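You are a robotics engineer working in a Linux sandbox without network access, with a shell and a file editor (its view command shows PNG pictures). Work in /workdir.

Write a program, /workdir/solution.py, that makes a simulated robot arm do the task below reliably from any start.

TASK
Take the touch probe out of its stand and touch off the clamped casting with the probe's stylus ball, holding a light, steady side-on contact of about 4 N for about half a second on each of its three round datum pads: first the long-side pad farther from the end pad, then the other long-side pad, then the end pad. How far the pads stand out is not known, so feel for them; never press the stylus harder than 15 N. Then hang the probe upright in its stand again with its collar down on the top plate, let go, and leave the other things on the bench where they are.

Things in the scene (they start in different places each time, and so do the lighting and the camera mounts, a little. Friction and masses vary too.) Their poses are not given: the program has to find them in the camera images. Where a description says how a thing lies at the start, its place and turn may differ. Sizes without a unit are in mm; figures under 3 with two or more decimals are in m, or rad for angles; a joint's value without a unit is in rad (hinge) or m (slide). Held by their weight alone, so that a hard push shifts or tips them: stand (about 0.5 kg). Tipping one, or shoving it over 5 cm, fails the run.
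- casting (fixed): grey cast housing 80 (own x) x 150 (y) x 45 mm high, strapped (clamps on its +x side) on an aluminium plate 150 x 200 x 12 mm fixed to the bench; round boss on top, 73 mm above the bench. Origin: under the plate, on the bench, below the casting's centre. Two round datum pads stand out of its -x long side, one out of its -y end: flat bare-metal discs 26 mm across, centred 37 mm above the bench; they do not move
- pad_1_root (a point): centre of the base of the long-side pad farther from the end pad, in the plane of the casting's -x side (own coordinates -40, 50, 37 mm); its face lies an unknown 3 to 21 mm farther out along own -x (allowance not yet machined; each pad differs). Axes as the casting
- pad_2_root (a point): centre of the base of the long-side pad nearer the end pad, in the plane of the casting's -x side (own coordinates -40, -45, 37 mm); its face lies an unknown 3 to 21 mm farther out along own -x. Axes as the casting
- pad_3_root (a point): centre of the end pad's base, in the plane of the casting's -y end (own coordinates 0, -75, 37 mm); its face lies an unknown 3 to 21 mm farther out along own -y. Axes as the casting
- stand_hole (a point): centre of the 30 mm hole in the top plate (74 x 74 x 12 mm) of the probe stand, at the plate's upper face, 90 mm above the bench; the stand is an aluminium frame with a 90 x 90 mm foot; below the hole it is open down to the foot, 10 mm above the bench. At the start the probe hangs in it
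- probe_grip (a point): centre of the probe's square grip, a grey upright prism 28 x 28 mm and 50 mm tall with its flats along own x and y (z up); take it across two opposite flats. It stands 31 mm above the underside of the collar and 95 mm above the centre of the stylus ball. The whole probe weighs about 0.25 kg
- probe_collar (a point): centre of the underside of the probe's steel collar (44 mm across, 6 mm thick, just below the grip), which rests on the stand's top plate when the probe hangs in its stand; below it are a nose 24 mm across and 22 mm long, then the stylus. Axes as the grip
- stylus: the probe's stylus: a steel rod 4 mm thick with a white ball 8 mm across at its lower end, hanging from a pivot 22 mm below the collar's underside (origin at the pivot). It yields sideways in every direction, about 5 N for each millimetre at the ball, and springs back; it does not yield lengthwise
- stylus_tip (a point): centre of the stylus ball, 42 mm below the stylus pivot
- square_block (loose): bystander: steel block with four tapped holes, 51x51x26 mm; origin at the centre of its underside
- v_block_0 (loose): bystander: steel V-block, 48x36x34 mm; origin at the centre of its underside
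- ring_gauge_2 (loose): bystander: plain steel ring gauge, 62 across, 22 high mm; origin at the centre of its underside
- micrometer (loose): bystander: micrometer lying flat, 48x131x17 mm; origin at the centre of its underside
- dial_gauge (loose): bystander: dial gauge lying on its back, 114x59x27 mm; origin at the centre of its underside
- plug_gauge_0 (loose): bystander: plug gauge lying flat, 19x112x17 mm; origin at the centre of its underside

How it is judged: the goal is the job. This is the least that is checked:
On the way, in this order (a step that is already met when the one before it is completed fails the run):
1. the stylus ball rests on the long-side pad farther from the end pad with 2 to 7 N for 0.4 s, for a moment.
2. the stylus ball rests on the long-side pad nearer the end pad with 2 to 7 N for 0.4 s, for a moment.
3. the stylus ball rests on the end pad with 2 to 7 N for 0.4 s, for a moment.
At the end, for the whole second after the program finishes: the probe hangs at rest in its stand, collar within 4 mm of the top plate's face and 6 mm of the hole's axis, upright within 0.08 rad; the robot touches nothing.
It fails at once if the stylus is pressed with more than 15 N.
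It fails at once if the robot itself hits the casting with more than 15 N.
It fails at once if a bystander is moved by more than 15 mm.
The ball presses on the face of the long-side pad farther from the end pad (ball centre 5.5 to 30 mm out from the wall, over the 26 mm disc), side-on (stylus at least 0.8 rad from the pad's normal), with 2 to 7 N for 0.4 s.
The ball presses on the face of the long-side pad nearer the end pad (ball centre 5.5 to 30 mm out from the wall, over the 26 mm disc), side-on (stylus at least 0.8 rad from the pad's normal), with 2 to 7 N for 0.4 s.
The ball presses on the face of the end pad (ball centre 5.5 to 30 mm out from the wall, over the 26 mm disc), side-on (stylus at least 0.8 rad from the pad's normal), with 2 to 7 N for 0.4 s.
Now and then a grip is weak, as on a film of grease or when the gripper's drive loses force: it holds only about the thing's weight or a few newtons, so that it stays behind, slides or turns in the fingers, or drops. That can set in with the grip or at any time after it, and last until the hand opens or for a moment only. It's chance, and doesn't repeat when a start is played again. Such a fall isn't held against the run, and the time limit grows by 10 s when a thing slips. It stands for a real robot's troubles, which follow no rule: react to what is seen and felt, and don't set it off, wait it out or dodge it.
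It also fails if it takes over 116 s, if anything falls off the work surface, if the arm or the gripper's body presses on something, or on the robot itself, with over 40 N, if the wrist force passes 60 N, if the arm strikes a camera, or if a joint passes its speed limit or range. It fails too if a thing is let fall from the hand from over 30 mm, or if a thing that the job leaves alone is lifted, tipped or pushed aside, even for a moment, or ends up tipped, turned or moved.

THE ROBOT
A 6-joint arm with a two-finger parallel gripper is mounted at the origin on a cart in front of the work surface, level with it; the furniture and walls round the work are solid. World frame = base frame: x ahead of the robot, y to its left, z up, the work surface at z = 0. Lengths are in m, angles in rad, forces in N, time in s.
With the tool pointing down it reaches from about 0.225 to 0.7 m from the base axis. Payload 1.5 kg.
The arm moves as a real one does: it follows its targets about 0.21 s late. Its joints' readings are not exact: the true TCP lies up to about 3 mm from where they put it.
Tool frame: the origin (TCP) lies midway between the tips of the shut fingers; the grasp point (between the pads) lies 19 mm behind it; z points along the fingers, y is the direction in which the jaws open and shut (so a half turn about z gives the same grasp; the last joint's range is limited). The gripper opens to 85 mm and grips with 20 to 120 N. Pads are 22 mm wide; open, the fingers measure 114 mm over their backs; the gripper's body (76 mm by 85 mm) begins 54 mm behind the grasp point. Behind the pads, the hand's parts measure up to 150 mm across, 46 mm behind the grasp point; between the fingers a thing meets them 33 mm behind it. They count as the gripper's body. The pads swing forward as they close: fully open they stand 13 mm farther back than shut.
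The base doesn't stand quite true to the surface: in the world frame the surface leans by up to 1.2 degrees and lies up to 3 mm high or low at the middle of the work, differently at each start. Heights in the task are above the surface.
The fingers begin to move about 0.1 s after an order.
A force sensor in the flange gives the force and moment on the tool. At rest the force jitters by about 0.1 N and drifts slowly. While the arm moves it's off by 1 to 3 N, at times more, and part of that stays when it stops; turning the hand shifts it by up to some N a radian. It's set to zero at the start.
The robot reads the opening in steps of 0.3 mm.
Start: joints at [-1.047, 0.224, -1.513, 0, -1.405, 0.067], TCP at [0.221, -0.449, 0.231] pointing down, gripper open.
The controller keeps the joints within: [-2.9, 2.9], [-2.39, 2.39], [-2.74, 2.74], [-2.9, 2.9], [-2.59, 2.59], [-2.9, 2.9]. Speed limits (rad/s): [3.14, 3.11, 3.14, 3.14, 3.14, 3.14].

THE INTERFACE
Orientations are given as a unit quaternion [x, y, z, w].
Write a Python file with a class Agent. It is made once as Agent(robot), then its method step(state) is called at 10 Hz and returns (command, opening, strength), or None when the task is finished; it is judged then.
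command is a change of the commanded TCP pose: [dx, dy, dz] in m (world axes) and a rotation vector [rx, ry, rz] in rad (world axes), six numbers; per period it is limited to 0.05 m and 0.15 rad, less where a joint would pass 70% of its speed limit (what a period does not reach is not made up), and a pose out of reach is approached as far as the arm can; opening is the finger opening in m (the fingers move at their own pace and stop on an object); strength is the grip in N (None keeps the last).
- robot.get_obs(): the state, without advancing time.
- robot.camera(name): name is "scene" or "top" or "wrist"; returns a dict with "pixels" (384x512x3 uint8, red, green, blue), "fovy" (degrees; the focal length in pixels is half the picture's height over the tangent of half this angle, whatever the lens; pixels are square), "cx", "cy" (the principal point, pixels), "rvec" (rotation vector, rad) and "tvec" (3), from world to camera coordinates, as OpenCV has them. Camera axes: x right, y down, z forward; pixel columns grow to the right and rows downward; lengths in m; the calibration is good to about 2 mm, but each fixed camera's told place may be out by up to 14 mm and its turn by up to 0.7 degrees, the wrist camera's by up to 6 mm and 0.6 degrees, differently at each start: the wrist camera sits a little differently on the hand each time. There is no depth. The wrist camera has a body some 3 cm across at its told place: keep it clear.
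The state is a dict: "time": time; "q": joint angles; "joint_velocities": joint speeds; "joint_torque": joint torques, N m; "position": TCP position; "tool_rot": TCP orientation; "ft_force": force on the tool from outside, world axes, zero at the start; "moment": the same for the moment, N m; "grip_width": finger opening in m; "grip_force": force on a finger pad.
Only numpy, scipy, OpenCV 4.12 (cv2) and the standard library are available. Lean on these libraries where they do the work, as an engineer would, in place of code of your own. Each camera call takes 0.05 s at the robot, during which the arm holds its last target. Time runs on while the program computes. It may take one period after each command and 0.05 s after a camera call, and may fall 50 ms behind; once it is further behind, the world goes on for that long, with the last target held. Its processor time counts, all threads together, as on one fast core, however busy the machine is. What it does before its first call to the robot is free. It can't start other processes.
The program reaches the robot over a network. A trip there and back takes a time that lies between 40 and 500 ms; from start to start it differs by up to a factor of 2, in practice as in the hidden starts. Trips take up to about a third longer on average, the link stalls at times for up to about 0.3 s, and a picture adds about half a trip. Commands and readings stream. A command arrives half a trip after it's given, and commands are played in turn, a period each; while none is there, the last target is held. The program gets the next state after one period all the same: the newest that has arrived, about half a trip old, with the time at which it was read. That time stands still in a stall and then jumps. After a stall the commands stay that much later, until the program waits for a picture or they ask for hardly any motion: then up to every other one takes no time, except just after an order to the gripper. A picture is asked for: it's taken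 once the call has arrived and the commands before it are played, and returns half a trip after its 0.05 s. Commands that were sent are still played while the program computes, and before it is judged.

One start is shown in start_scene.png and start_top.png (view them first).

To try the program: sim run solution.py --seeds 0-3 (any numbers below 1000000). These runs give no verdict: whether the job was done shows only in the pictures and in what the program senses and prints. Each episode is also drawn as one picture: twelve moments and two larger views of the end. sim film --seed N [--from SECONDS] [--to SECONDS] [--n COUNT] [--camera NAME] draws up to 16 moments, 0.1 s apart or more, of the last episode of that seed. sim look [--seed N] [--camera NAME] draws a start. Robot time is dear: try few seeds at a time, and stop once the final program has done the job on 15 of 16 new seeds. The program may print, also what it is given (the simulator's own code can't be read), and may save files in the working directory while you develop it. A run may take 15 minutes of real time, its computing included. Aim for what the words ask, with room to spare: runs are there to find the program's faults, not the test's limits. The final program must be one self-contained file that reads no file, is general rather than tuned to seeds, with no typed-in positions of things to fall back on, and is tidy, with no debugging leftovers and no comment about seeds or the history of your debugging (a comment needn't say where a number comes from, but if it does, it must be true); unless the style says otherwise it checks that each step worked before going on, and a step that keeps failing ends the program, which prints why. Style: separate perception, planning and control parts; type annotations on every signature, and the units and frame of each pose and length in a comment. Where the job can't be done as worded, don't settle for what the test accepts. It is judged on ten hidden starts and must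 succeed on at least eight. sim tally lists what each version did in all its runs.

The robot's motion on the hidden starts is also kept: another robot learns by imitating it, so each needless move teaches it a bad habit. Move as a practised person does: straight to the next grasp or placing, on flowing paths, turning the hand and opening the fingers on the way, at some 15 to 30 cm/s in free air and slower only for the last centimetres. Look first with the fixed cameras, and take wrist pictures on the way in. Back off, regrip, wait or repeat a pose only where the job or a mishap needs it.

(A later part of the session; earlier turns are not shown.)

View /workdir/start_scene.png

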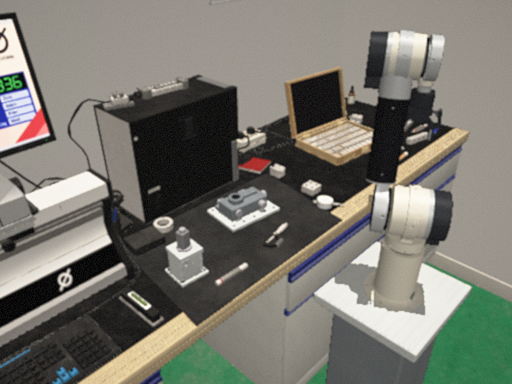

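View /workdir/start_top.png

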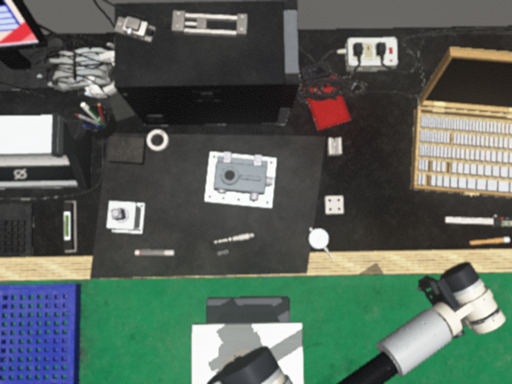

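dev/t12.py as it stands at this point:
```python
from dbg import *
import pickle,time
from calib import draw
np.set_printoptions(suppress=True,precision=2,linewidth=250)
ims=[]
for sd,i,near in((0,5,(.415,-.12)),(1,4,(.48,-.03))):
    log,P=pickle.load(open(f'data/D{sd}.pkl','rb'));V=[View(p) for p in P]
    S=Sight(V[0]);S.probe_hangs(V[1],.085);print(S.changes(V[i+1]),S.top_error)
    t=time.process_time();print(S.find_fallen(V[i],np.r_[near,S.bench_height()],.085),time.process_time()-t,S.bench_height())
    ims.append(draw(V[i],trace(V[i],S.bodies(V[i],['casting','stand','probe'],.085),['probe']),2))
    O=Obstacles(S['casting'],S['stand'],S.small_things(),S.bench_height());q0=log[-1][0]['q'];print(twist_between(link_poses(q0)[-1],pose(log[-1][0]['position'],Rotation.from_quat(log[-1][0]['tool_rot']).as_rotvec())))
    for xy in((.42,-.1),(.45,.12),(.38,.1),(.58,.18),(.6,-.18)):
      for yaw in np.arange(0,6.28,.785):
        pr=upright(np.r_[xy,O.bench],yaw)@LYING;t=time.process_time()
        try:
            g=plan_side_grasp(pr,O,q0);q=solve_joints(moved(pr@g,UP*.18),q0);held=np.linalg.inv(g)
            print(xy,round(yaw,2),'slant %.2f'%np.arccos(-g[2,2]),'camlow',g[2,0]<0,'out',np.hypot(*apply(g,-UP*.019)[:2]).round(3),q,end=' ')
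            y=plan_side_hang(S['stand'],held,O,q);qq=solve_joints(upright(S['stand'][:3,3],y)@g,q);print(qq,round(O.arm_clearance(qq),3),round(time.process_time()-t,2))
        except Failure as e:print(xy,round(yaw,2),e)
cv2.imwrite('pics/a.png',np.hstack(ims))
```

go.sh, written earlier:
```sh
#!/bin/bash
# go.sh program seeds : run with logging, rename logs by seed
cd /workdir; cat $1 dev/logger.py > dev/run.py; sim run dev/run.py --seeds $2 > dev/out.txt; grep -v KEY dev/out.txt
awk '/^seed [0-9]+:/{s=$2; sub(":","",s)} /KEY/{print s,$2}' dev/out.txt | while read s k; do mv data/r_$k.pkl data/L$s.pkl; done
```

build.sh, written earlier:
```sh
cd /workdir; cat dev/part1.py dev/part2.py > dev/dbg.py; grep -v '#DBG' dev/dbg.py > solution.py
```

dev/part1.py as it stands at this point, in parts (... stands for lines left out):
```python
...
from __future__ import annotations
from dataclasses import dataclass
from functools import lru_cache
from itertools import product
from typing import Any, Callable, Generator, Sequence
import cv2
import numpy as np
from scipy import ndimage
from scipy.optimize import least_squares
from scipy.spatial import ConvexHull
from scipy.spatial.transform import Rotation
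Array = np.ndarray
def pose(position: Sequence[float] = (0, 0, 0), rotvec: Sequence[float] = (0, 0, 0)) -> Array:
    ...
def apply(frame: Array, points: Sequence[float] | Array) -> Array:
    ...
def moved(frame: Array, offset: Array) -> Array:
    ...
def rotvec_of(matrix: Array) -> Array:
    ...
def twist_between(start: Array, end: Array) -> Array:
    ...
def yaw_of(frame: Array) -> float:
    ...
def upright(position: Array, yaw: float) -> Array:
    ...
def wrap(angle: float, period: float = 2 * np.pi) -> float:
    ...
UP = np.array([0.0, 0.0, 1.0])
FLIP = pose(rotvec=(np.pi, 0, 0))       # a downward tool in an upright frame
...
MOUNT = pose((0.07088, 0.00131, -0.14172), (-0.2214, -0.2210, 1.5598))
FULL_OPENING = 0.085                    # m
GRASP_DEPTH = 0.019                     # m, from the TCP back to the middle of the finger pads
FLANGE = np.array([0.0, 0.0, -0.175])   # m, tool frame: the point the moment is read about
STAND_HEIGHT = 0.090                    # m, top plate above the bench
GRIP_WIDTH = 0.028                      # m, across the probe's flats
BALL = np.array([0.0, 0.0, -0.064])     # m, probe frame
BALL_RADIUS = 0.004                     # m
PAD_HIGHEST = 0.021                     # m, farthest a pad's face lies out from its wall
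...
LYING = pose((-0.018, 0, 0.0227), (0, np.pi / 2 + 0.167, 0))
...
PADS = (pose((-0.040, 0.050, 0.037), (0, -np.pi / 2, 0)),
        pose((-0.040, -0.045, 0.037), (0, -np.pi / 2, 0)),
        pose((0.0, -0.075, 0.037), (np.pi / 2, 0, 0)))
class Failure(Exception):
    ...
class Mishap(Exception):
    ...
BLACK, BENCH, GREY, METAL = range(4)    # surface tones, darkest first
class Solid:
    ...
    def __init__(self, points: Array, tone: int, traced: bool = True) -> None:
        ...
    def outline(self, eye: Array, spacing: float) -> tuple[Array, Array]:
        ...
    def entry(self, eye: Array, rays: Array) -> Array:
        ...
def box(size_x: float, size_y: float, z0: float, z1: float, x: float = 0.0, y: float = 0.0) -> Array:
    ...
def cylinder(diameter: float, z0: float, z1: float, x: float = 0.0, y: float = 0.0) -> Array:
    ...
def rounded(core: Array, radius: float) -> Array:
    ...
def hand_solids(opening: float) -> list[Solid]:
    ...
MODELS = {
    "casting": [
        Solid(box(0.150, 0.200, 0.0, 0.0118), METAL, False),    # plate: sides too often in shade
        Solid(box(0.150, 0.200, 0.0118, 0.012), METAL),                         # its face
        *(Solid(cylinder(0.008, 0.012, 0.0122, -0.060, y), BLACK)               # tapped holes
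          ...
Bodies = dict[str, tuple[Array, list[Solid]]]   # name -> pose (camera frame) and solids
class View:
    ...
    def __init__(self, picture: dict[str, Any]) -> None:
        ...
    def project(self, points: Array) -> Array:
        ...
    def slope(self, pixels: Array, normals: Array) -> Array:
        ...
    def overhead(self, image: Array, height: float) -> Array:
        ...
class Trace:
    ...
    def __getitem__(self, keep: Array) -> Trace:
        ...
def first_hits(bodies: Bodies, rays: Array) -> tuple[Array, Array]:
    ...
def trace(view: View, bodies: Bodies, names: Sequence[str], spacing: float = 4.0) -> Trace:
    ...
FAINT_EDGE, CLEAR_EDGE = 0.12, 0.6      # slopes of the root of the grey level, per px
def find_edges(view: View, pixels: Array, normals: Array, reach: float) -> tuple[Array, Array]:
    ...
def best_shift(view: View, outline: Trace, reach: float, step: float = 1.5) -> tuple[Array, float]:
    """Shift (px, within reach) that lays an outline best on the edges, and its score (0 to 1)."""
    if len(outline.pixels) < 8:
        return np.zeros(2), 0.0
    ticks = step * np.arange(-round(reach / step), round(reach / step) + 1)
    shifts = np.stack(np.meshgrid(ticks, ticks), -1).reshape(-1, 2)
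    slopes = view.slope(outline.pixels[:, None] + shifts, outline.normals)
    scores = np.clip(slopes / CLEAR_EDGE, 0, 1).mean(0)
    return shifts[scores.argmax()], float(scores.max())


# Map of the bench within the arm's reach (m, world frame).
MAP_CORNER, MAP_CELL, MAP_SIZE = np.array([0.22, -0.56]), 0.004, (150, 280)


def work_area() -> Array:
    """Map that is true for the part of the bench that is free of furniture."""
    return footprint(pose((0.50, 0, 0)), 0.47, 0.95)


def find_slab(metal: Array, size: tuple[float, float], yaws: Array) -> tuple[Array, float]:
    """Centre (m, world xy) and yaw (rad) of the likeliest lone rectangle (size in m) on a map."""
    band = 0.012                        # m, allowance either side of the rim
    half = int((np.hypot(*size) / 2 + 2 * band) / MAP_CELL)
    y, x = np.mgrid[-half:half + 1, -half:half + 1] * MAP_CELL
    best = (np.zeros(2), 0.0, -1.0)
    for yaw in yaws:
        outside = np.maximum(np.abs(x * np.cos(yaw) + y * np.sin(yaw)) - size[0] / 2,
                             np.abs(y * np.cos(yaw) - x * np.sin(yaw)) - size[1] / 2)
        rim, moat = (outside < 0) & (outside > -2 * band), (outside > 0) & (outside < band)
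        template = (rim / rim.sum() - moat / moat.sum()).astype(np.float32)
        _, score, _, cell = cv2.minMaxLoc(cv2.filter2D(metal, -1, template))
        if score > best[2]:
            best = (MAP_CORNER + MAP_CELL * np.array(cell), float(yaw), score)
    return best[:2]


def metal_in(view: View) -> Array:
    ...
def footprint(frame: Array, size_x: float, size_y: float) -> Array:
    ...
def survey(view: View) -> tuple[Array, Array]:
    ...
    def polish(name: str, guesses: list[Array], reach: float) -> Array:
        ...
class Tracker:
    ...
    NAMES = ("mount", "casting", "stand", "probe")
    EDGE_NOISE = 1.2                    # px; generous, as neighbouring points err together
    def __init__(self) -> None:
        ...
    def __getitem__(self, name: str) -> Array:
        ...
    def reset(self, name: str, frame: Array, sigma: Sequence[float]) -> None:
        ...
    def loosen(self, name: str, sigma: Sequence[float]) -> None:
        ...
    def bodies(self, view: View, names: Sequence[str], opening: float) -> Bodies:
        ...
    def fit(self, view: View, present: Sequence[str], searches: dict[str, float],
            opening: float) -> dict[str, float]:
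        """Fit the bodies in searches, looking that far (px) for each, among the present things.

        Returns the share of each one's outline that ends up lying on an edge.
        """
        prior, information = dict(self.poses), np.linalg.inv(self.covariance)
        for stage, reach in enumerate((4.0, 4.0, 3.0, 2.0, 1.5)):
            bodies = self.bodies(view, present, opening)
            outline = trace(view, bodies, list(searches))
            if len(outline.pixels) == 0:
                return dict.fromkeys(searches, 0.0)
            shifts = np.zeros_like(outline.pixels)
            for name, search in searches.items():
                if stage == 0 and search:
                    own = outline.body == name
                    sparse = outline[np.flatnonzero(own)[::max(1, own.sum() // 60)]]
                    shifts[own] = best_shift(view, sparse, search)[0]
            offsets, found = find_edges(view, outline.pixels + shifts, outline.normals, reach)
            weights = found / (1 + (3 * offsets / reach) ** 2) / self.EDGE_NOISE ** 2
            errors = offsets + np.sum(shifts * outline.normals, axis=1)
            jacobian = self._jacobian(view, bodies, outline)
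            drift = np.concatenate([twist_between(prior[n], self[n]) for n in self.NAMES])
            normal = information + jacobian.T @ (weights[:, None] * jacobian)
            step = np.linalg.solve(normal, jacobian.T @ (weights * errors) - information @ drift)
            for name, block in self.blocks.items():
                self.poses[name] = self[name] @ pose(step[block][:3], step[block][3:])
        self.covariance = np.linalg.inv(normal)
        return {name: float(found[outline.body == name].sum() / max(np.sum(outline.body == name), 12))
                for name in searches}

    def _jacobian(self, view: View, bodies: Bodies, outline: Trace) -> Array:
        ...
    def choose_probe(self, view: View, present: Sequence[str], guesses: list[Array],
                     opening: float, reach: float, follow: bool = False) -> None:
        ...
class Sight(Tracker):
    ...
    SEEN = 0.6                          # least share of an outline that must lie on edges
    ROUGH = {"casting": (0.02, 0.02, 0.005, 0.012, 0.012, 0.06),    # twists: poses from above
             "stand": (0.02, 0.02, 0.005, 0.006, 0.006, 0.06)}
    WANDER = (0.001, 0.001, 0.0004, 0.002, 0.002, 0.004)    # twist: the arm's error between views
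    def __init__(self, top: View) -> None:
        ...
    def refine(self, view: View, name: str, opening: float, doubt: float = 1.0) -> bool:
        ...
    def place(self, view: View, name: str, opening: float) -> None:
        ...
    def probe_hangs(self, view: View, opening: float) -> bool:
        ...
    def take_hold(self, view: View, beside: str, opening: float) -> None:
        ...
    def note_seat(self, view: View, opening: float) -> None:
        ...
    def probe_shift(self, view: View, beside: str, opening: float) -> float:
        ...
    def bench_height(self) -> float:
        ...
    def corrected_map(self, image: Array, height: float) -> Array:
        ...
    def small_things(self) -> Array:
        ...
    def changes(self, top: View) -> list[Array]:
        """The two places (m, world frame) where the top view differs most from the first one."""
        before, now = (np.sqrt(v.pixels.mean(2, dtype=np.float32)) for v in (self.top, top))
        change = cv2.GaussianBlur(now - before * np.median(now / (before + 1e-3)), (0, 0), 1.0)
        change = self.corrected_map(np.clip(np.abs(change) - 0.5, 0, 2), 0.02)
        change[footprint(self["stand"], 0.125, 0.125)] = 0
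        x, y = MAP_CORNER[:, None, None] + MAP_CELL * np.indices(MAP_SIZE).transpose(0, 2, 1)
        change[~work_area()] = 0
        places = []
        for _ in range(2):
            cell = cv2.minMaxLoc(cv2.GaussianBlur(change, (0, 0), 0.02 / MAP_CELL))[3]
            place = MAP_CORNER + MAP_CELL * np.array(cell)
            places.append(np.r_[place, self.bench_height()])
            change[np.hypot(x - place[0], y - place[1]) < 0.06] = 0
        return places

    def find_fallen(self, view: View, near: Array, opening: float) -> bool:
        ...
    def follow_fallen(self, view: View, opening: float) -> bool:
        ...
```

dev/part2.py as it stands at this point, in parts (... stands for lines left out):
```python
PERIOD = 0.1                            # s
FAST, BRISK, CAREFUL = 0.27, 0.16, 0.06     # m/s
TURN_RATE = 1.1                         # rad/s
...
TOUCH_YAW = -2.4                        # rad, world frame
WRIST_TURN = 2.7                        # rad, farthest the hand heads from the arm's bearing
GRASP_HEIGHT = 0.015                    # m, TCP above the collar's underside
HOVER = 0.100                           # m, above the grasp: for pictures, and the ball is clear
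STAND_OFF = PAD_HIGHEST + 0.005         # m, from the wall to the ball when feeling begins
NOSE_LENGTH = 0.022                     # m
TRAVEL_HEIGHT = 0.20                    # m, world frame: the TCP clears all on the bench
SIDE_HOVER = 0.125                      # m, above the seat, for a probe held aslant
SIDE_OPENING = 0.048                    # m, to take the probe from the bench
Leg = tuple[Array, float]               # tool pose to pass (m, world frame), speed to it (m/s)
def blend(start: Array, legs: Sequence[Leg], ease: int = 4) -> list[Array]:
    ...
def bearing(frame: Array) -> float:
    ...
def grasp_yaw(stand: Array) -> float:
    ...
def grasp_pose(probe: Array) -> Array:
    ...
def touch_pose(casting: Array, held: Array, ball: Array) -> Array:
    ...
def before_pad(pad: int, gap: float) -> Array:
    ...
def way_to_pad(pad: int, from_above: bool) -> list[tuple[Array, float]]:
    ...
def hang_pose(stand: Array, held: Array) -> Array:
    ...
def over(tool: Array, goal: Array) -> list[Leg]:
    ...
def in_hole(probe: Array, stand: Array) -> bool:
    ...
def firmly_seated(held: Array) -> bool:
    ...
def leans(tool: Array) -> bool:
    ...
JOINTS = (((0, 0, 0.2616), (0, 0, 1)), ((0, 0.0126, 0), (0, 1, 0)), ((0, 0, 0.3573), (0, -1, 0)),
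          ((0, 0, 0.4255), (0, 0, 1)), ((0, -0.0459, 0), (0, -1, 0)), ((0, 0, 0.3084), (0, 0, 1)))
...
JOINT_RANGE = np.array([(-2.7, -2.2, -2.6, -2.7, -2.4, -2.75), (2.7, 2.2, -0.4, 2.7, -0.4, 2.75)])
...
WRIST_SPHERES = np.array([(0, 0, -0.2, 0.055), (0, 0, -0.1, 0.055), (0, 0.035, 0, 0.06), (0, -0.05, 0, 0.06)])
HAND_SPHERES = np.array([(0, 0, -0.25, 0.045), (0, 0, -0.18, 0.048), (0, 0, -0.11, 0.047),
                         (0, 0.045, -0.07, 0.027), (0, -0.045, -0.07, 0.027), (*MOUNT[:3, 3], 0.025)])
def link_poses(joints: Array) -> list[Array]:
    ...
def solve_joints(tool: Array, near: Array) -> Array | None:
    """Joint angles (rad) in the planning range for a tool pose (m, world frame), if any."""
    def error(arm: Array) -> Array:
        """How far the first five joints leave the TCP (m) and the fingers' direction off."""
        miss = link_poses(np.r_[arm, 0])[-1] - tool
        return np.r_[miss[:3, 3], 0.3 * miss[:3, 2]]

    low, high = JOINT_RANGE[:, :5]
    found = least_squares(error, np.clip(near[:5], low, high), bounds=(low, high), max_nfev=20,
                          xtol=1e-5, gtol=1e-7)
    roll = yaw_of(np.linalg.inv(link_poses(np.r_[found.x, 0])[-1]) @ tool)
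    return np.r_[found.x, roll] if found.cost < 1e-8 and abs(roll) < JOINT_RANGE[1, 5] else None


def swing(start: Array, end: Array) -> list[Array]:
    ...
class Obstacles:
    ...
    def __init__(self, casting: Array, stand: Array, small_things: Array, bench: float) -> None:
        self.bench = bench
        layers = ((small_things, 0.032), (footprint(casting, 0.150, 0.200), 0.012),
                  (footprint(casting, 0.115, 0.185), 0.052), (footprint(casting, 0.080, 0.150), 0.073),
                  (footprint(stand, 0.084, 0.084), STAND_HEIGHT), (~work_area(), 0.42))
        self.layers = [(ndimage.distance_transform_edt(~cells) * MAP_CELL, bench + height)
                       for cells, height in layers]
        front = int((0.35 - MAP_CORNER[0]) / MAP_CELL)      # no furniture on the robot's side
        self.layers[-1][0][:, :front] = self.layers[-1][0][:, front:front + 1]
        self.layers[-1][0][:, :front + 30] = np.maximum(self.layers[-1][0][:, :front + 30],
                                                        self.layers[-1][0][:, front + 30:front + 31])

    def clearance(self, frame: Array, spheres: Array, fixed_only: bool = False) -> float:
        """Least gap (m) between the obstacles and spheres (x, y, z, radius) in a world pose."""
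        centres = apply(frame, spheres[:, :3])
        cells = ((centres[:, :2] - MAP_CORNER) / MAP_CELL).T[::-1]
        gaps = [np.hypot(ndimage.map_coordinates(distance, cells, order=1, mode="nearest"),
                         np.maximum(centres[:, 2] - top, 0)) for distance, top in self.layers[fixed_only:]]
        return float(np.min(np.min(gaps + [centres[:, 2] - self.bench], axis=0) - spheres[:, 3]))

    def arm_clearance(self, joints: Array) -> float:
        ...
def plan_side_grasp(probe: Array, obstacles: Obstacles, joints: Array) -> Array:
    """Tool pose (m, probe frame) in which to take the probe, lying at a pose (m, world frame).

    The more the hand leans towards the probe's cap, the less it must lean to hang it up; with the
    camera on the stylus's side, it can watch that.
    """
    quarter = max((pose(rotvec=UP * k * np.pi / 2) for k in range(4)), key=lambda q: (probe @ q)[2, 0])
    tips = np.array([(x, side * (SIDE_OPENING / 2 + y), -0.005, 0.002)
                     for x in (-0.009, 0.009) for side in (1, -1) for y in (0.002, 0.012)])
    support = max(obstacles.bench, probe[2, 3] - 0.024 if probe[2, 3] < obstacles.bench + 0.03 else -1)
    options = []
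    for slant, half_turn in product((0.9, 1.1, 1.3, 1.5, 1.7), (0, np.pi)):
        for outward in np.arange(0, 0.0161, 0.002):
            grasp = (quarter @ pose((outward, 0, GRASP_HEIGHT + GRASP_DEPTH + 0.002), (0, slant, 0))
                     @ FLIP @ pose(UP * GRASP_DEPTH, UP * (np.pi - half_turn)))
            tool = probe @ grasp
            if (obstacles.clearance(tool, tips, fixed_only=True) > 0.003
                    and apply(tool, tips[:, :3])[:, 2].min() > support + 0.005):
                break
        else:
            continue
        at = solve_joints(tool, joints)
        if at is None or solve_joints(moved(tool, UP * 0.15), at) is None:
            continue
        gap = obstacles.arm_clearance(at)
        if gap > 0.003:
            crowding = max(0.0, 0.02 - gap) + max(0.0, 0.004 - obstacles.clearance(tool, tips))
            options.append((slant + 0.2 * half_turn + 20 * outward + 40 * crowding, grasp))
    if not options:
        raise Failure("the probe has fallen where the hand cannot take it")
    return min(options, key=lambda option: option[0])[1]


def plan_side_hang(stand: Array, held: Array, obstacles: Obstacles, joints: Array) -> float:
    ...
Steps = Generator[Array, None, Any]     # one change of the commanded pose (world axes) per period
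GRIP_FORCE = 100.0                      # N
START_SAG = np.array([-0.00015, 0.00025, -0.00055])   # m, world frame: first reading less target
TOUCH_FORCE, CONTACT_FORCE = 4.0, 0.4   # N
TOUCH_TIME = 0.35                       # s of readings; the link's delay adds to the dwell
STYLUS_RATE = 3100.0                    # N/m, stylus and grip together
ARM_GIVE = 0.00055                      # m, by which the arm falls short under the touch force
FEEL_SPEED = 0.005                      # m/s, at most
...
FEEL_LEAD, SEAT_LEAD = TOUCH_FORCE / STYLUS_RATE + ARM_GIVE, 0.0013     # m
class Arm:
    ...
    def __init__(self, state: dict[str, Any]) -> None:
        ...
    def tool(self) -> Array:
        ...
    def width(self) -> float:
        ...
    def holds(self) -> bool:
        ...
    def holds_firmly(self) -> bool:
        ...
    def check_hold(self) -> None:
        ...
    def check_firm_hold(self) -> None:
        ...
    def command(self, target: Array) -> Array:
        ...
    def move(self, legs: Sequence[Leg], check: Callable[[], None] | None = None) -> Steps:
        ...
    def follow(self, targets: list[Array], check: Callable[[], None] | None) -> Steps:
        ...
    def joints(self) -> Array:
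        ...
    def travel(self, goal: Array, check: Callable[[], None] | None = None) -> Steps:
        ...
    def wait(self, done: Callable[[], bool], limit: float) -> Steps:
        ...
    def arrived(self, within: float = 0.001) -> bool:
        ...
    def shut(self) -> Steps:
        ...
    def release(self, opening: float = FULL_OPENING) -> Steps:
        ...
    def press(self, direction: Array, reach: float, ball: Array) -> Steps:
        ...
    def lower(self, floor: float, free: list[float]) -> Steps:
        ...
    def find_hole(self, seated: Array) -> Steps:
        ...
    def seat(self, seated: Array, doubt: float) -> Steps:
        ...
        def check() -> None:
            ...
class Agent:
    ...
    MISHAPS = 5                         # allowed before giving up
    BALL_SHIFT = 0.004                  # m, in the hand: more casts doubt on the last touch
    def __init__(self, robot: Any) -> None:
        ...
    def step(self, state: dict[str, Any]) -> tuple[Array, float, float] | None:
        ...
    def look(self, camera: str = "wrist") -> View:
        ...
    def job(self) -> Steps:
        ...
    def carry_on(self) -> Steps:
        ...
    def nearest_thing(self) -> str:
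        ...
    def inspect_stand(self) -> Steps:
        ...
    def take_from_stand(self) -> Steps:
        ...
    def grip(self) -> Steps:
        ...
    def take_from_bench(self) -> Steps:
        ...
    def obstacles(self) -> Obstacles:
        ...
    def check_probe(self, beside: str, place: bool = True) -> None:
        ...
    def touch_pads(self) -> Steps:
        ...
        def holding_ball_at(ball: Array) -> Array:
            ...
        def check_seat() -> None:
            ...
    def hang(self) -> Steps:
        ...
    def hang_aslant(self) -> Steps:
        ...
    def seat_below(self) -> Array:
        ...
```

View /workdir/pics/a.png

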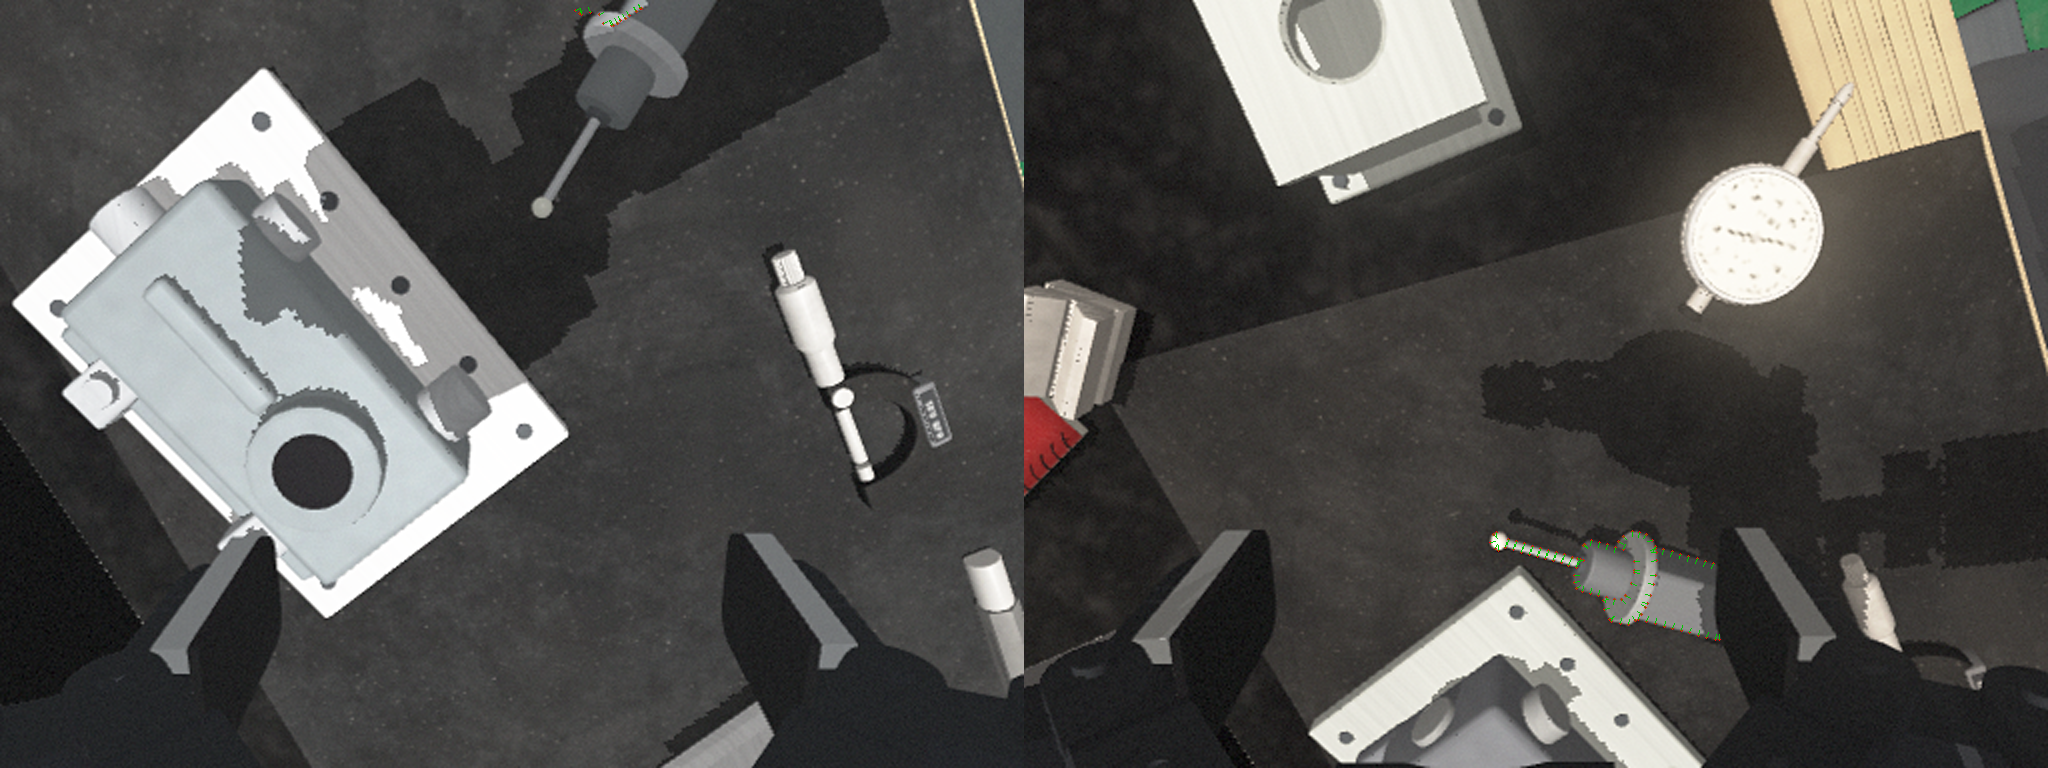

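```bash
cd /workdir; python3 - <<'E'
s=open('dev/part1.py').read()
a=s.index("def work_area");b=s.index("def find_slab");s=s[:a]+s[b:]
s=s.replace("np.array([0.22, -0.56]), 0.004, (150, 280)\n","np.array([0.22, -0.56]), 0.004, (150, 280)\nMAP_Y, MAP_X = MAP_CORNER[::-1, None, None] + MAP_CELL * np.indices(MAP_SIZE[::-1])\n")
s=s.replace("        x, y = MAP_CORNER[:, None, None] + MAP_CELL * np.indices(MAP_SIZE).transpose(0, 2, 1)\n        change[~work_area()] = 0\n","        change[MAP_X < 0.29] = 0        # off the bench\n").replace("np.hypot(x - place[0], y - place[1])","np.hypot(MAP_X - place[0], MAP_Y - place[1])")
s=s.replace("max(np.sum(outline.body == name), 12)","max(np.sum(outline.body == name), 40)").replace("np.clip(slopes / CLEAR_EDGE, 0, 1).mean(0)","np.clip(slopes / CLEAR_EDGE, 0, 1).sum(0) / max(len(slopes), 30)")
open('dev/part1.py','w').write(s)
s=open('dev/part2.py').read()
a=s.index("        front = int(");b=s.index("\n    def clearance");s=s[:a]+s[b:]
s=s.replace("(~work_area(), 0.42)","(furniture, 0.42)").replace("        layers = ((small","        furniture = (MAP_X > 0.735) | (np.abs(MAP_Y) > 0.475) & (MAP_X > 0.33)  # round the work\n        layers = ((small")
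a=s.index("    low, high = JOINT_RANGE");b=s.index("def swing")
s=s[:a]+'''    found = least_squares(error, near[:5], method="lm", max_nfev=120, xtol=1e-6)
    joints = np.r_[found.x, yaw_of(np.linalg.inv(link_poses(np.r_[found.x, 0])[-1]) @ tool)]
    in_range = np.all((JOINT_RANGE[0] < joints) & (joints < JOINT_RANGE[1]))
    return joints if in_range and found.cost < 1e-9 else None


'''+s[b:]
s=s.replace("UP * (np.pi - half_turn)","UP * half_turn").replace("(0.9, 1.1, 1.3, 1.5, 1.7)","(0.9, 1.1, 1.3, 1.45, 1.57)")
open('dev/part2.py','w').write(s)
E
sh dev/build.sh; python3 dev/t12.py | cut -c1-170
```

```text
[array([0.46, 0.07, 0.  ]), array([0.34, 0.06, 0.  ])] [0.01 0.01]
fallen 0.7613636363636364 [428.1 -74.1  38.7] [-0.97 -0.03 -0.25]
fallen 0.8735632183908046 [426.4 -73.8  24.9] [-0.97 -0.23 -0.1 ]
True 0.42896399500000015 0.0029618800708721207
[ 0.  0. -0. -0.  0. -0.]
(0.42, -0.1) 0.0 slant 1.45 camlow False out 0.006 [-0.13  0.34 -1.51 -0.04 -1.58 -0.12] [ 0.02  0.93 -1.34  1.28 -1.72 -2.31] 0.021 0.24
(0.42, -0.1) 0.78 slant 0.90 camlow True out 0.006 [ 0.16  0.57 -1.44 -0.47 -1.83  2.56] [ 0.15  0.64 -1.43  0.9  -1.39  1.07] 0.044 0.26
(0.42, -0.1) 1.57 slant 0.90 camlow True out 0.006 [ 0.35  0.2  -1.97 -0.78 -1.41  2.24] [ 0.19  0.81 -1.16  0.79 -1.64  0.99] 0.034 0.26
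(0.42, -0.1) 2.36 slant 0.90 camlow True out 0.006 [ 0.29 -0.33 -2.48 -1.06 -0.84  1.76] [ 0.19  0.81 -1.16  0.79 -1.64  0.99] 0.034 0.28
(0.42, -0.1) 3.14 slant 1.45 camlow True out 0.006 [-0.2  -0.21 -2.07  0.07 -0.99 -0.23] [ 0.02  0.93 -1.34  1.28 -1.72  0.83] 0.021 0.24
(0.42, -0.1) 3.92 slant 1.30 camlow True out 0.006 [-0.48 -0.06 -1.95  0.46 -1.16 -1.43] [ 0.24  0.33 -2.35  2.66 -0.88  0.22] 0.029 0.28
(0.42, -0.1) 4.71 slant 1.30 camlow True out 0.006 [-0.46  0.23 -1.64  0.39 -1.48 -2.1 ] [ 0.24  0.33 -2.35  2.66 -0.88  0.22] 0.029 0.26
(0.42, -0.1) 5.5 slant 1.30 camlow True out 0.006 [-0.31  0.42 -1.41  0.2  -1.7  -2.68] [ 0.24  0.33 -2.35  2.66 -0.88  0.22] 0.029 0.25
(0.45, 0.12) 0.0 slant 1.30 camlow False out 0.006 [ 0.26  0.55 -1.24  0.11 -1.78  0.25] [ 1.    0.57 -2.07 -1.67 -1.21  2.63] 0.026 0.24
(0.45, 0.12) 0.78 slant 1.30 camlow False out 0.006 [ 0.44  0.52 -1.31 -0.15 -1.72 -0.34] [-0.    0.67 -1.68  1.38 -1.38 -2.33] 0.028 0.23
(0.45, 0.12) 1.57 slant 1.30 camlow True out 0.006 [ 0.58  0.33 -1.6  -0.36 -1.48  2.24] [ 0.04  0.84 -1.37  1.19 -1.62  0.88] 0.028 0.24
(0.45, 0.12) 2.36 slant 1.10 camlow True out 0.006 [ 0.73  0.05 -2.03 -0.71 -1.14  1.85] [ 0.08  0.74 -1.41  1.05 -1.5   0.96] 0.036 0.24
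(0.45, 0.12) 3.14 slant 1.45 camlow True out 0.006 [ 0.42 -0.1  -2.01 -0.14 -0.98  0.49] [-0.03  0.77 -1.66  1.47 -1.5   0.72] 0.021 0.24
(0.45, 0.12) 3.92 slant 1.10 camlow True out 0.006 [ 0.03 -0.21 -2.14  0.59 -0.81 -1.08] [ 0.08  0.74 -1.41  1.05 -1.5   0.96] 0.036 0.26
(0.45, 0.12) 4.71 slant 1.30 camlow True out 0.006 [ 0.02  0.14 -1.74  0.46 -1.29 -1.69] [ 0.24  0.33 -2.35  2.66 -0.88  0.22] 0.029 0.26
(0.45, 0.12) 5.5 slant 1.30 camlow True out 0.006 [ 0.09  0.41 -1.42  0.33 -1.6  -2.3 ] [ 1.    0.57 -2.07 -1.67 -1.21 -0.51] 0.026 0.27
(0.38, 0.1) 0.0 slant 0.90 camlow False out 0.006 [ 0.21  0.66 -1.23  0.18 -2.07  0.23] [ 0.8   0.23 -2.22 -1.61 -0.6   2.19] 0.045 0.23
(0.38, 0.1) 0.78 slant 1.30 camlow False out 0.006 [ 0.46  0.33 -1.58 -0.14 -1.66 -0.31] [-0.    0.67 -1.68  1.38 -1.38 -2.33] 0.028 0.23
(0.38, 0.1) 1.57 slant 0.90 camlow True out 0.006 [ 0.77  0.36 -1.74 -0.56 -1.67  2.47] [ 0.19  0.81 -1.16  0.79 -1.64  0.99] 0.034 0.25
(0.38, 0.1) 2.36 slant 0.90 camlow True out 0.006 [ 0.94 -0.07 -2.26 -0.88 -1.27  2.14] [ 0.19  0.81 -1.16  0.79 -1.64  0.99] 0.034 0.25
(0.38, 0.1) 3.14 slant 1.45 camlow True out 0.006 [ 0.46 -0.33 -2.19 -0.15 -1.02  0.52] [ 0.02  0.93 -1.34  1.28 -1.72  0.83] 0.021 0.24
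(0.38, 0.1) 3.92 slant 1.10 camlow True out 0.006 [-0.04 -0.45 -2.31  0.59 -0.9  -1.1 ] [ 0.08  0.74 -1.41  1.05 -1.5   0.96] 0.036 0.26
(0.38, 0.1) 4.71 slant 1.10 camlow True out 0.006 [-0.17  0.01 -1.93  0.64 -1.37 -1.93] [ 0.08  0.74 -1.41  1.05 -1.5   0.96] 0.036 0.24
(0.38, 0.1) 5.5 slant 1.45 camlow True out 0.006 [ 0.13  0.13 -1.73  0.23 -1.46 -2.27] [ 1.01  0.68 -2.05 -1.75 -1.36 -0.4 ] 0.016 0.26
(0.58, 0.18) 0.0 slant 1.57 camlow False out 0.004 [ 0.32  0.76 -0.88  0.05 -1.66  0.32] [-0.03  0.85 -1.63  1.54 -1.59 -2.48] 0.015 0.23
(0.58, 0.18) 0.78 slant 1.45 camlow False out 0.006 [ 0.42  0.86 -0.74 -0.11 -1.8  -0.38] [-0.03  0.77 -1.66  1.47 -1.5  -2.42] 0.021 0.23
(0.58, 0.18) 1.57 slant 1.57 camlow True out 0.004 [ 0.45  0.62 -1.11 -0.15 -1.48  2.04] [-0.03  0.85 -1.63  1.54 -1.59  0.66] 0.015 0.26
(0.58, 0.18) 2.36 slant 1.57 camlow True out 0.004 [ 0.46  0.47 -1.33 -0.17 -1.29  1.29] [ 1.    0.77 -2.03 -1.81 -1.48 -0.33] 0.005 0.26
(0.58, 0.18) 3.14 slant 1.30 camlow True out 0.006 [ 0.46  0.2  -1.74 -0.26 -0.82  0.6 ] [ 1.    0.57 -2.07 -1.67 -1.21 -0.51] 0.026 0.23
(0.58, 0.18) 3.92 slant 0.90 camlow True out 0.006 [ 0.07  0.13 -1.89  0.93 -0.65 -1.34] [ 0.19  0.81 -1.16  0.79 -1.64  0.99] 0.034 0.24
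(0.58, 0.18) 4.71 slant 1.30 camlow True out 0.006 [ 0.12  0.49 -1.29  0.45 -1.33 -1.55] [-0.    0.67 -1.68  1.38 -1.38  0.81] 0.028 0.24
(0.58, 0.18) 5.5 slant 1.45 camlow True out 0.006 [ 0.21  0.72 -0.93  0.24 -1.64 -2.14] [-0.03  0.77 -1.66  1.47 -1.5   0.72] 0.021 0.26
(0.6, -0.18) 0.0 the probe has fallen where the hand cannot take it
(0.6, -0.18) 0.78 the probe has fallen where the hand cannot take it
(0.6, -0.18) 1.57 slant 1.57 camlow True out 0.004 [-0.13  0.56 -1.2  -0.17 -1.36  1.47] [-0.03  0.85 -1.63  1.54 -1.59  0.66] 0.015 0.26
(0.6, -0.18) 2.36 the probe has fallen where the hand cannot take it
(0.6, -0.18) 3.14 the probe has fallen where the hand cannot take it
(0.6, -0.18) 3.92 slant 0.90 camlow True out 0.006 [-0.64  0.48 -1.43  0.89 -1.24 -1.74] [ 0.19  0.81 -1.16  0.79 -1.64  0.99] 0.034 0.25
(0.6, -0.18) 4.71 slant 1.10 camlow True out 0.006 [-0.52  0.9  -0.71  0.57 -1.83 -2.02] [ 0.08  0.74 -1.41  1.05 -1.5   0.96] 0.036 0.26
(0.6, -0.18) 5.5 slant 1.57 camlow True out 0.004 [-0.29  0.81 -0.79  0.08 -1.68 -2.64] [-0.03  0.85 -1.63  1.54 -1.59  0.66] 0.015 0.26
[array([ 0.58, -0.21, -0.  ]), array([ 0.47, -0.18, -0.  ])] [-0.01  0.02]
fallen 0.9101123595505618 [505.9 -58.   18.3] [-0.99  0.   -0.13]
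True 0.2782655519999988 -0.0014656925503399795
[ 0.  0. -0. -0.  0. -0.]
(0.42, -0.1) 0.0 slant 1.10 camlow False out 0.006 [-0.11  0.63 -1.23 -0.07 -1.92 -0.11] [-0.18  0.45 -2.1  -1.7  -0.91  2.48] 0.034 0.23
(0.42, -0.1) 0.78 slant 1.30 camlow True out 0.006 [ 0.06  0.33 -1.6  -0.28 -1.55  2.47] [-0.16  0.57 -2.11 -1.88 -1.12 -0.45] 0.025 0.25
(0.42, -0.1) 1.57 slant 1.10 camlow True out 0.006 [ 0.27  0.12 -1.95 -0.63 -1.32  2.09] [-0.39  0.32 -2.28 -2.3  -0.67 -0.45] 0.034 0.25
(0.42, -0.1) 2.36 slant 1.30 camlow True out 0.006 [ 0.09 -0.23 -2.19 -0.42 -0.93  1.09] [-0.16  0.57 -2.11 -1.88 -1.12 -0.45] 0.025 0.27
(0.42, -0.1) 3.14 slant 1.45 camlow True out 0.006 [-0.2  -0.2  -2.08  0.07 -0.98 -0.23] [-1.09  0.74 -1.75  1.63 -1.37  0.65] 0.018 0.25
(0.42, -0.1) 3.92 slant 1.30 camlow True out 0.006 [-0.48 -0.06 -1.95  0.46 -1.15 -1.44] [-0.06  0.89 -1.51 -1.2  -1.54 -0.71] 0.023 0.26
(0.42, -0.1) 4.71 slant 1.45 camlow True out 0.006 [-0.38  0.17 -1.69  0.27 -1.39 -2.01] [-0.06  0.81 -1.82 -1.56 -1.44 -0.51] 0.016 0.25
(0.42, -0.1) 5.5 slant 1.45 camlow True out 0.006 [-0.27  0.32 -1.53  0.14 -1.55 -2.65] [-0.15  0.68 -2.1  -1.97 -1.29 -0.34] 0.019 0.23
(0.45, 0.12) 0.0 slant 1.57 camlow False out 0.004 [ 0.29  0.34 -1.5   0.05 -1.47  0.28] (0.45, 0.12) 0.0 the arm cannot reach the stand with the probe held aslant
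(0.45, 0.12) 0.78 the probe has fallen where the hand cannot take it
(0.45, 0.12) 1.57 slant 0.90 camlow True out 0.006 [ 0.71  0.54 -1.52 -0.6  -1.69  2.4 ] [-0.16  0.87 -1.24 -0.77 -1.56 -0.87] 0.031 0.23
(0.45, 0.12) 2.36 slant 0.90 camlow True out 0.006 [ 0.82  0.11 -2.1  -0.93 -1.19  2.09] [-0.16  0.87 -1.24 -0.77 -1.56 -0.87] 0.031 0.22
(0.45, 0.12) 3.14 slant 1.45 camlow True out 0.006 [ 0.42 -0.1  -2.01 -0.14 -0.96  0.49] [-0.06  0.81 -1.82 -1.56 -1.44 -0.51] 0.016 0.25
(0.45, 0.12) 3.92 slant 1.30 camlow True out 0.006 [ 0.15 -0.14 -2.04  0.33 -0.91 -0.8 ] [-0.06  0.89 -1.51 -1.2  -1.54 -0.71] 0.023 0.27
(0.45, 0.12) 4.71 slant 1.10 camlow True out 0.006 [-0.1   0.19 -1.75  0.65 -1.34 -1.87] [-0.09  0.78 -1.53 -1.08 -1.41 -0.81] 0.032 0.25
(0.45, 0.12) 5.5 slant 1.57 camlow True out 0.004 [ 0.21  0.26 -1.58  0.14 -1.39 -2.17] [-0.16  0.77 -2.06 -2.02 -1.43 -0.27] 0.011 0.26
(0.38, 0.1) 0.0 slant 1.30 camlow False out 0.006 [ 0.25  0.36 -1.52  0.11 -1.69  0.24] [-0.16  0.57 -2.11 -1.88 -1.12  2.69] 0.025 0.23
(0.38, 0.1) 0.78 slant 0.90 camlow False out 0.006 [ 0.51  0.63 -1.34 -0.23 -1.98 -0.28] [-0.39  0.25 -2.21 -1.88 -0.45  2.28] 0.043 0.25
(0.38, 0.1) 1.57 slant 0.90 camlow True out 0.006 [ 0.77  0.37 -1.75 -0.56 -1.67  2.48] [-0.16  0.87 -1.24 -0.77 -1.56 -0.87] 0.031 0.27
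(0.38, 0.1) 2.36 slant 0.90 camlow True out 0.006 [ 0.94 -0.06 -2.27 -0.88 -1.26  2.15] [-0.16  0.87 -1.24 -0.77 -1.56 -0.87] 0.031 0.3
(0.38, 0.1) 3.14 slant 1.45 camlow True out 0.006 [ 0.45 -0.32 -2.2  -0.15 -1.01  0.52] [-0.06  0.81 -1.82 -1.56 -1.44 -0.51] 0.016 0.26
(0.38, 0.1) 3.92 slant 0.90 camlow True out 0.006 [-0.22 -0.47 -2.4   0.92 -0.92 -1.48] [-0.16  0.87 -1.24 -0.77 -1.56 -0.87] 0.031 0.29
(0.38, 0.1) 4.71 slant 1.10 camlow True out 0.006 [-0.17  0.02 -1.94  0.64 -1.36 -1.94] [-0.09  0.78 -1.53 -1.08 -1.41 -0.81] 0.032 0.27
(0.38, 0.1) 5.5 slant 1.45 camlow True out 0.006 [ 0.13  0.13 -1.74  0.23 -1.45 -2.27] [-0.06  0.81 -1.82 -1.56 -1.44 -0.51] 0.016 0.27
(0.58, 0.18) 0.0 the probe has fallen where the hand cannot take it
(0.58, 0.18) 0.78 slant 1.45 camlow False out 0.006 [ 0.42  0.86 -0.75 -0.11 -1.79 -0.38] [-0.06  0.81 -1.82 -1.56 -1.44  2.63] 0.016 0.25
(0.58, 0.18) 1.57 slant 1.30 camlow True out 0.006 [ 0.55  0.74 -1.02 -0.37 -1.62  2.15] [-0.16  0.57 -2.11 -1.88 -1.12 -0.45] 0.025 0.29
(0.58, 0.18) 2.36 slant 1.10 camlow True out 0.006 [ 0.66  0.42 -1.58 -0.7  -1.15  1.75] [-0.09  0.78 -1.53 -1.08 -1.41 -0.81] 0.032 0.29
(0.58, 0.18) 3.14 the probe has fallen where the hand cannot take it
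(0.58, 0.18) 3.92 the probe has fallen where the hand cannot take it
(0.58, 0.18) 4.71 the probe has fallen where the hand cannot take it
(0.58, 0.18) 5.5 the probe has fallen where the hand cannot take it
(0.6, -0.18) 0.0 the probe has fallen where the hand cannot take it
(0.6, -0.18) 0.78 slant 1.57 camlow True out 0.004 [-0.15  0.72 -0.97 -0.14 -1.55  2.21] [-0.16  0.77 -2.06 -2.02 -1.43 -0.27] 0.011 0.27
(0.6, -0.18) 1.57 slant 1.10 camlow True out 0.006 [ 0.06  0.57 -1.37 -0.66 -1.31  1.84] [-0.39  0.32 -2.28 -2.3  -0.67 -0.45] 0.034 0.26
(0.6, -0.18) 2.36 slant 0.90 camlow True out 0.006 [-0.02  0.19 -2.01 -1.16 -0.6   1.66] [-0.16  0.87 -1.24 -0.77 -1.56 -0.87] 0.031 0.27
(0.6, -0.18) 3.14 slant 1.30 camlow True out 0.006 [-0.31  0.26 -1.64  0.17 -0.83 -0.4 ] [-1.02  0.51 -2.02  1.88 -1.04  0.6 ] 0.023 0.25
(0.6, -0.18) 3.92 slant 1.45 camlow True out 0.006 [-0.39  0.5  -1.28  0.28 -1.27 -1.24] (0.6, -0.18) 3.92 the arm cannot reach the stand with the probe held aslant
(0.6, -0.18) 4.71 slant 1.45 camlow True out 0.006 [-0.39  0.73 -0.93  0.27 -1.59 -1.97] [-0.15  0.68 -2.1  -1.97 -1.29 -0.34] 0.019 0.27
(0.6, -0.18) 5.5 slant 1.57 camlow True out 0.004 [-0.29  0.81 -0.8   0.08 -1.67 -2.64] [-0.16  0.77 -2.06 -2.02 -1.43 -0.27] 0.011 0.26
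```

```bash
cd /workdir; cat > dev/drop.py <<'E'

_step=Agent.step
def _dstep(self,st):
    out=_step(self,st)
    if out is None or self.sight is None: return out
    if not hasattr(self,'dn'):
        rng=np.random.default_rng(int(self.sight.top.pixels.sum())); self.dn=0; self.when=rng.choice(WHEN);self.dt=0;self.carry=0
    if self.sight.held: self.dt+=1
    if self.touched==3: self.carry+=1
    if (self.dt>self.when>0 or self.carry>-self.when>0) and self.dn<LEN:
        if self.dn==0: print('DROP',self.when,round(st['time'],1),self.arm.target[:3,3].round(3))
        self.dn+=1;return out[0],.0305,out[2]
    return out
Agent.step=_dstep
E
(cat dev/dbg.py dev/drop.py; echo "WHEN=[12,16,22,40,70,110,-10,-16];LEN=4") > dev/b.py; dev/go.sh dev/b.py 12-15 | grep -v "look "
```

```text
seed 12: ran (84.38 s, 1.4 s of it while the program computed)
  peaks (forces smoothed over 0.04 s; joint_speed as a share of its limit): {'wrist_N': 21.92, 'joint_speed': 0.42}
  printed:
    9.1 s: the grip has gone weak.
    DROP 40 9.8 [0.473 0.014 0.157]
    10.6 s: the probe has left the fingers.
    fallen 0.9008264462809917 [401.8 -84.5  23. ] [-0.99  0.02 -0.13]
    grasp [0.013 0.    0.034 2.351 0.    2.083] -0.12 [-0.24  0.52 -1.71  0.12 -1.14  0.3 ]
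    near [402.1 -84.6  22.9] [-0.99 -0.   -0.15]
    side hang [-0.08  0.79 -1.86 -1.58 -1.43  2.64] [ 495.9 -317.6   90.7]
    refine False [ 495.9 -317.6   90.7]
    Pad 1 touched off, about 17 mm out from its wall.
    Pad 2 touched off, about 13 mm out from its wall.
    Pad 3 touched off, about 9 mm out from its wall.
    Done: three pads touched off, and the probe hangs in its stand.
seed 13: ran (37.38 s, 0.24 s of it while the program computed)
  peaks (forces smoothed over 0.04 s; joint_speed as a share of its limit): {'wrist_N': 16.1, 'joint_speed': 0.33}
  printed:
    Pad 1 touched off, about 9 mm out from its wall.
    Pad 2 touched off, about 5 mm out from its wall.
    Pad 3 touched off, about 20 mm out from its wall.
    DROP -10 31.0 [ 0.581 -0.135  0.202]
    32.2 s: the probe has left the fingers.
    33.0 s: the wrist camera cannot make out the stand.
    33.7 s: the wrist camera cannot make out the stand.
    34.5 s: the wrist camera cannot make out the stand.
    35.2 s: the wrist camera cannot make out the stand.
    36.0 s: the wrist camera cannot make out the stand.
    Giving up: too many mishaps, the last being that the wrist camera cannot make out the stand.
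seed 14: ran (39.09 s, 0.78 s of it while the program computed)
  peaks (forces smoothed over 0.04 s; joint_speed as a share of its limit): {'wrist_N': 10.23, 'joint_speed': 0.44}
  printed:
    5.8 s: the grip has gone weak.
    Pad 1 touched off, about 9 mm out from its wall.
    Pad 2 touched off, about 17 mm out from its wall.
    Pad 3 touched off, about 19 mm out from its wall.
    DROP -10 29.5 [ 0.539 -0.231  0.209]
    31.1 s: the probe has left the fingers.
    fallen 0.9396551724137931 [ 478.1 -282.5   18.2] [-0.98  0.03 -0.17]
    Giving up: the probe has fallen where the hand cannot take it.
seed 15: ran (74.01 s, 1.08 s of it while the program computed)
  peaks (forces smoothed over 0.04 s; joint_speed as a share of its limit): {'wrist_N': 13.36, 'joint_speed': 0.33}
  printed:
    Pad 1 touched off, about 11 mm out from its wall.
    Pad 2 touched off, about 8 mm out from its wall.
    Pad 3 touched off, about 14 mm out from its wall.
    DROP -10 35.9 [ 0.6   -0.099  0.209]
    36.9 s: the probe has left the fingers.
    fallen 0.9224806201550387 [464.  -66.5  14.8] [-0.99  0.   -0.12]
    grasp [0.009 0.    0.034 0.    1.692 0.   ] -0.12 [ 0.11  0.54 -1.73 -0.23 -1.02  2.32]
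    near [464.5 -67.3  16.6] [-0.99  0.01 -0.12]
    side hang [-0.02  0.76 -1.7   1.48 -1.49  0.69] [480.5 298.6  90.9]
    refine True [480.4 297.7  90.8]
    Done: three pads touched off, and the probe hangs in its stand.
seed 12 drawn, picture: /workdir/pics/film_26_12.png
seed 13 drawn, picture: /workdir/pics/film_26_13.png
seed 14 drawn, picture: /workdir/pics/film_26_14.png
seed 15 drawn, picture: /workdir/pics/film_26_15.png
4 run
```

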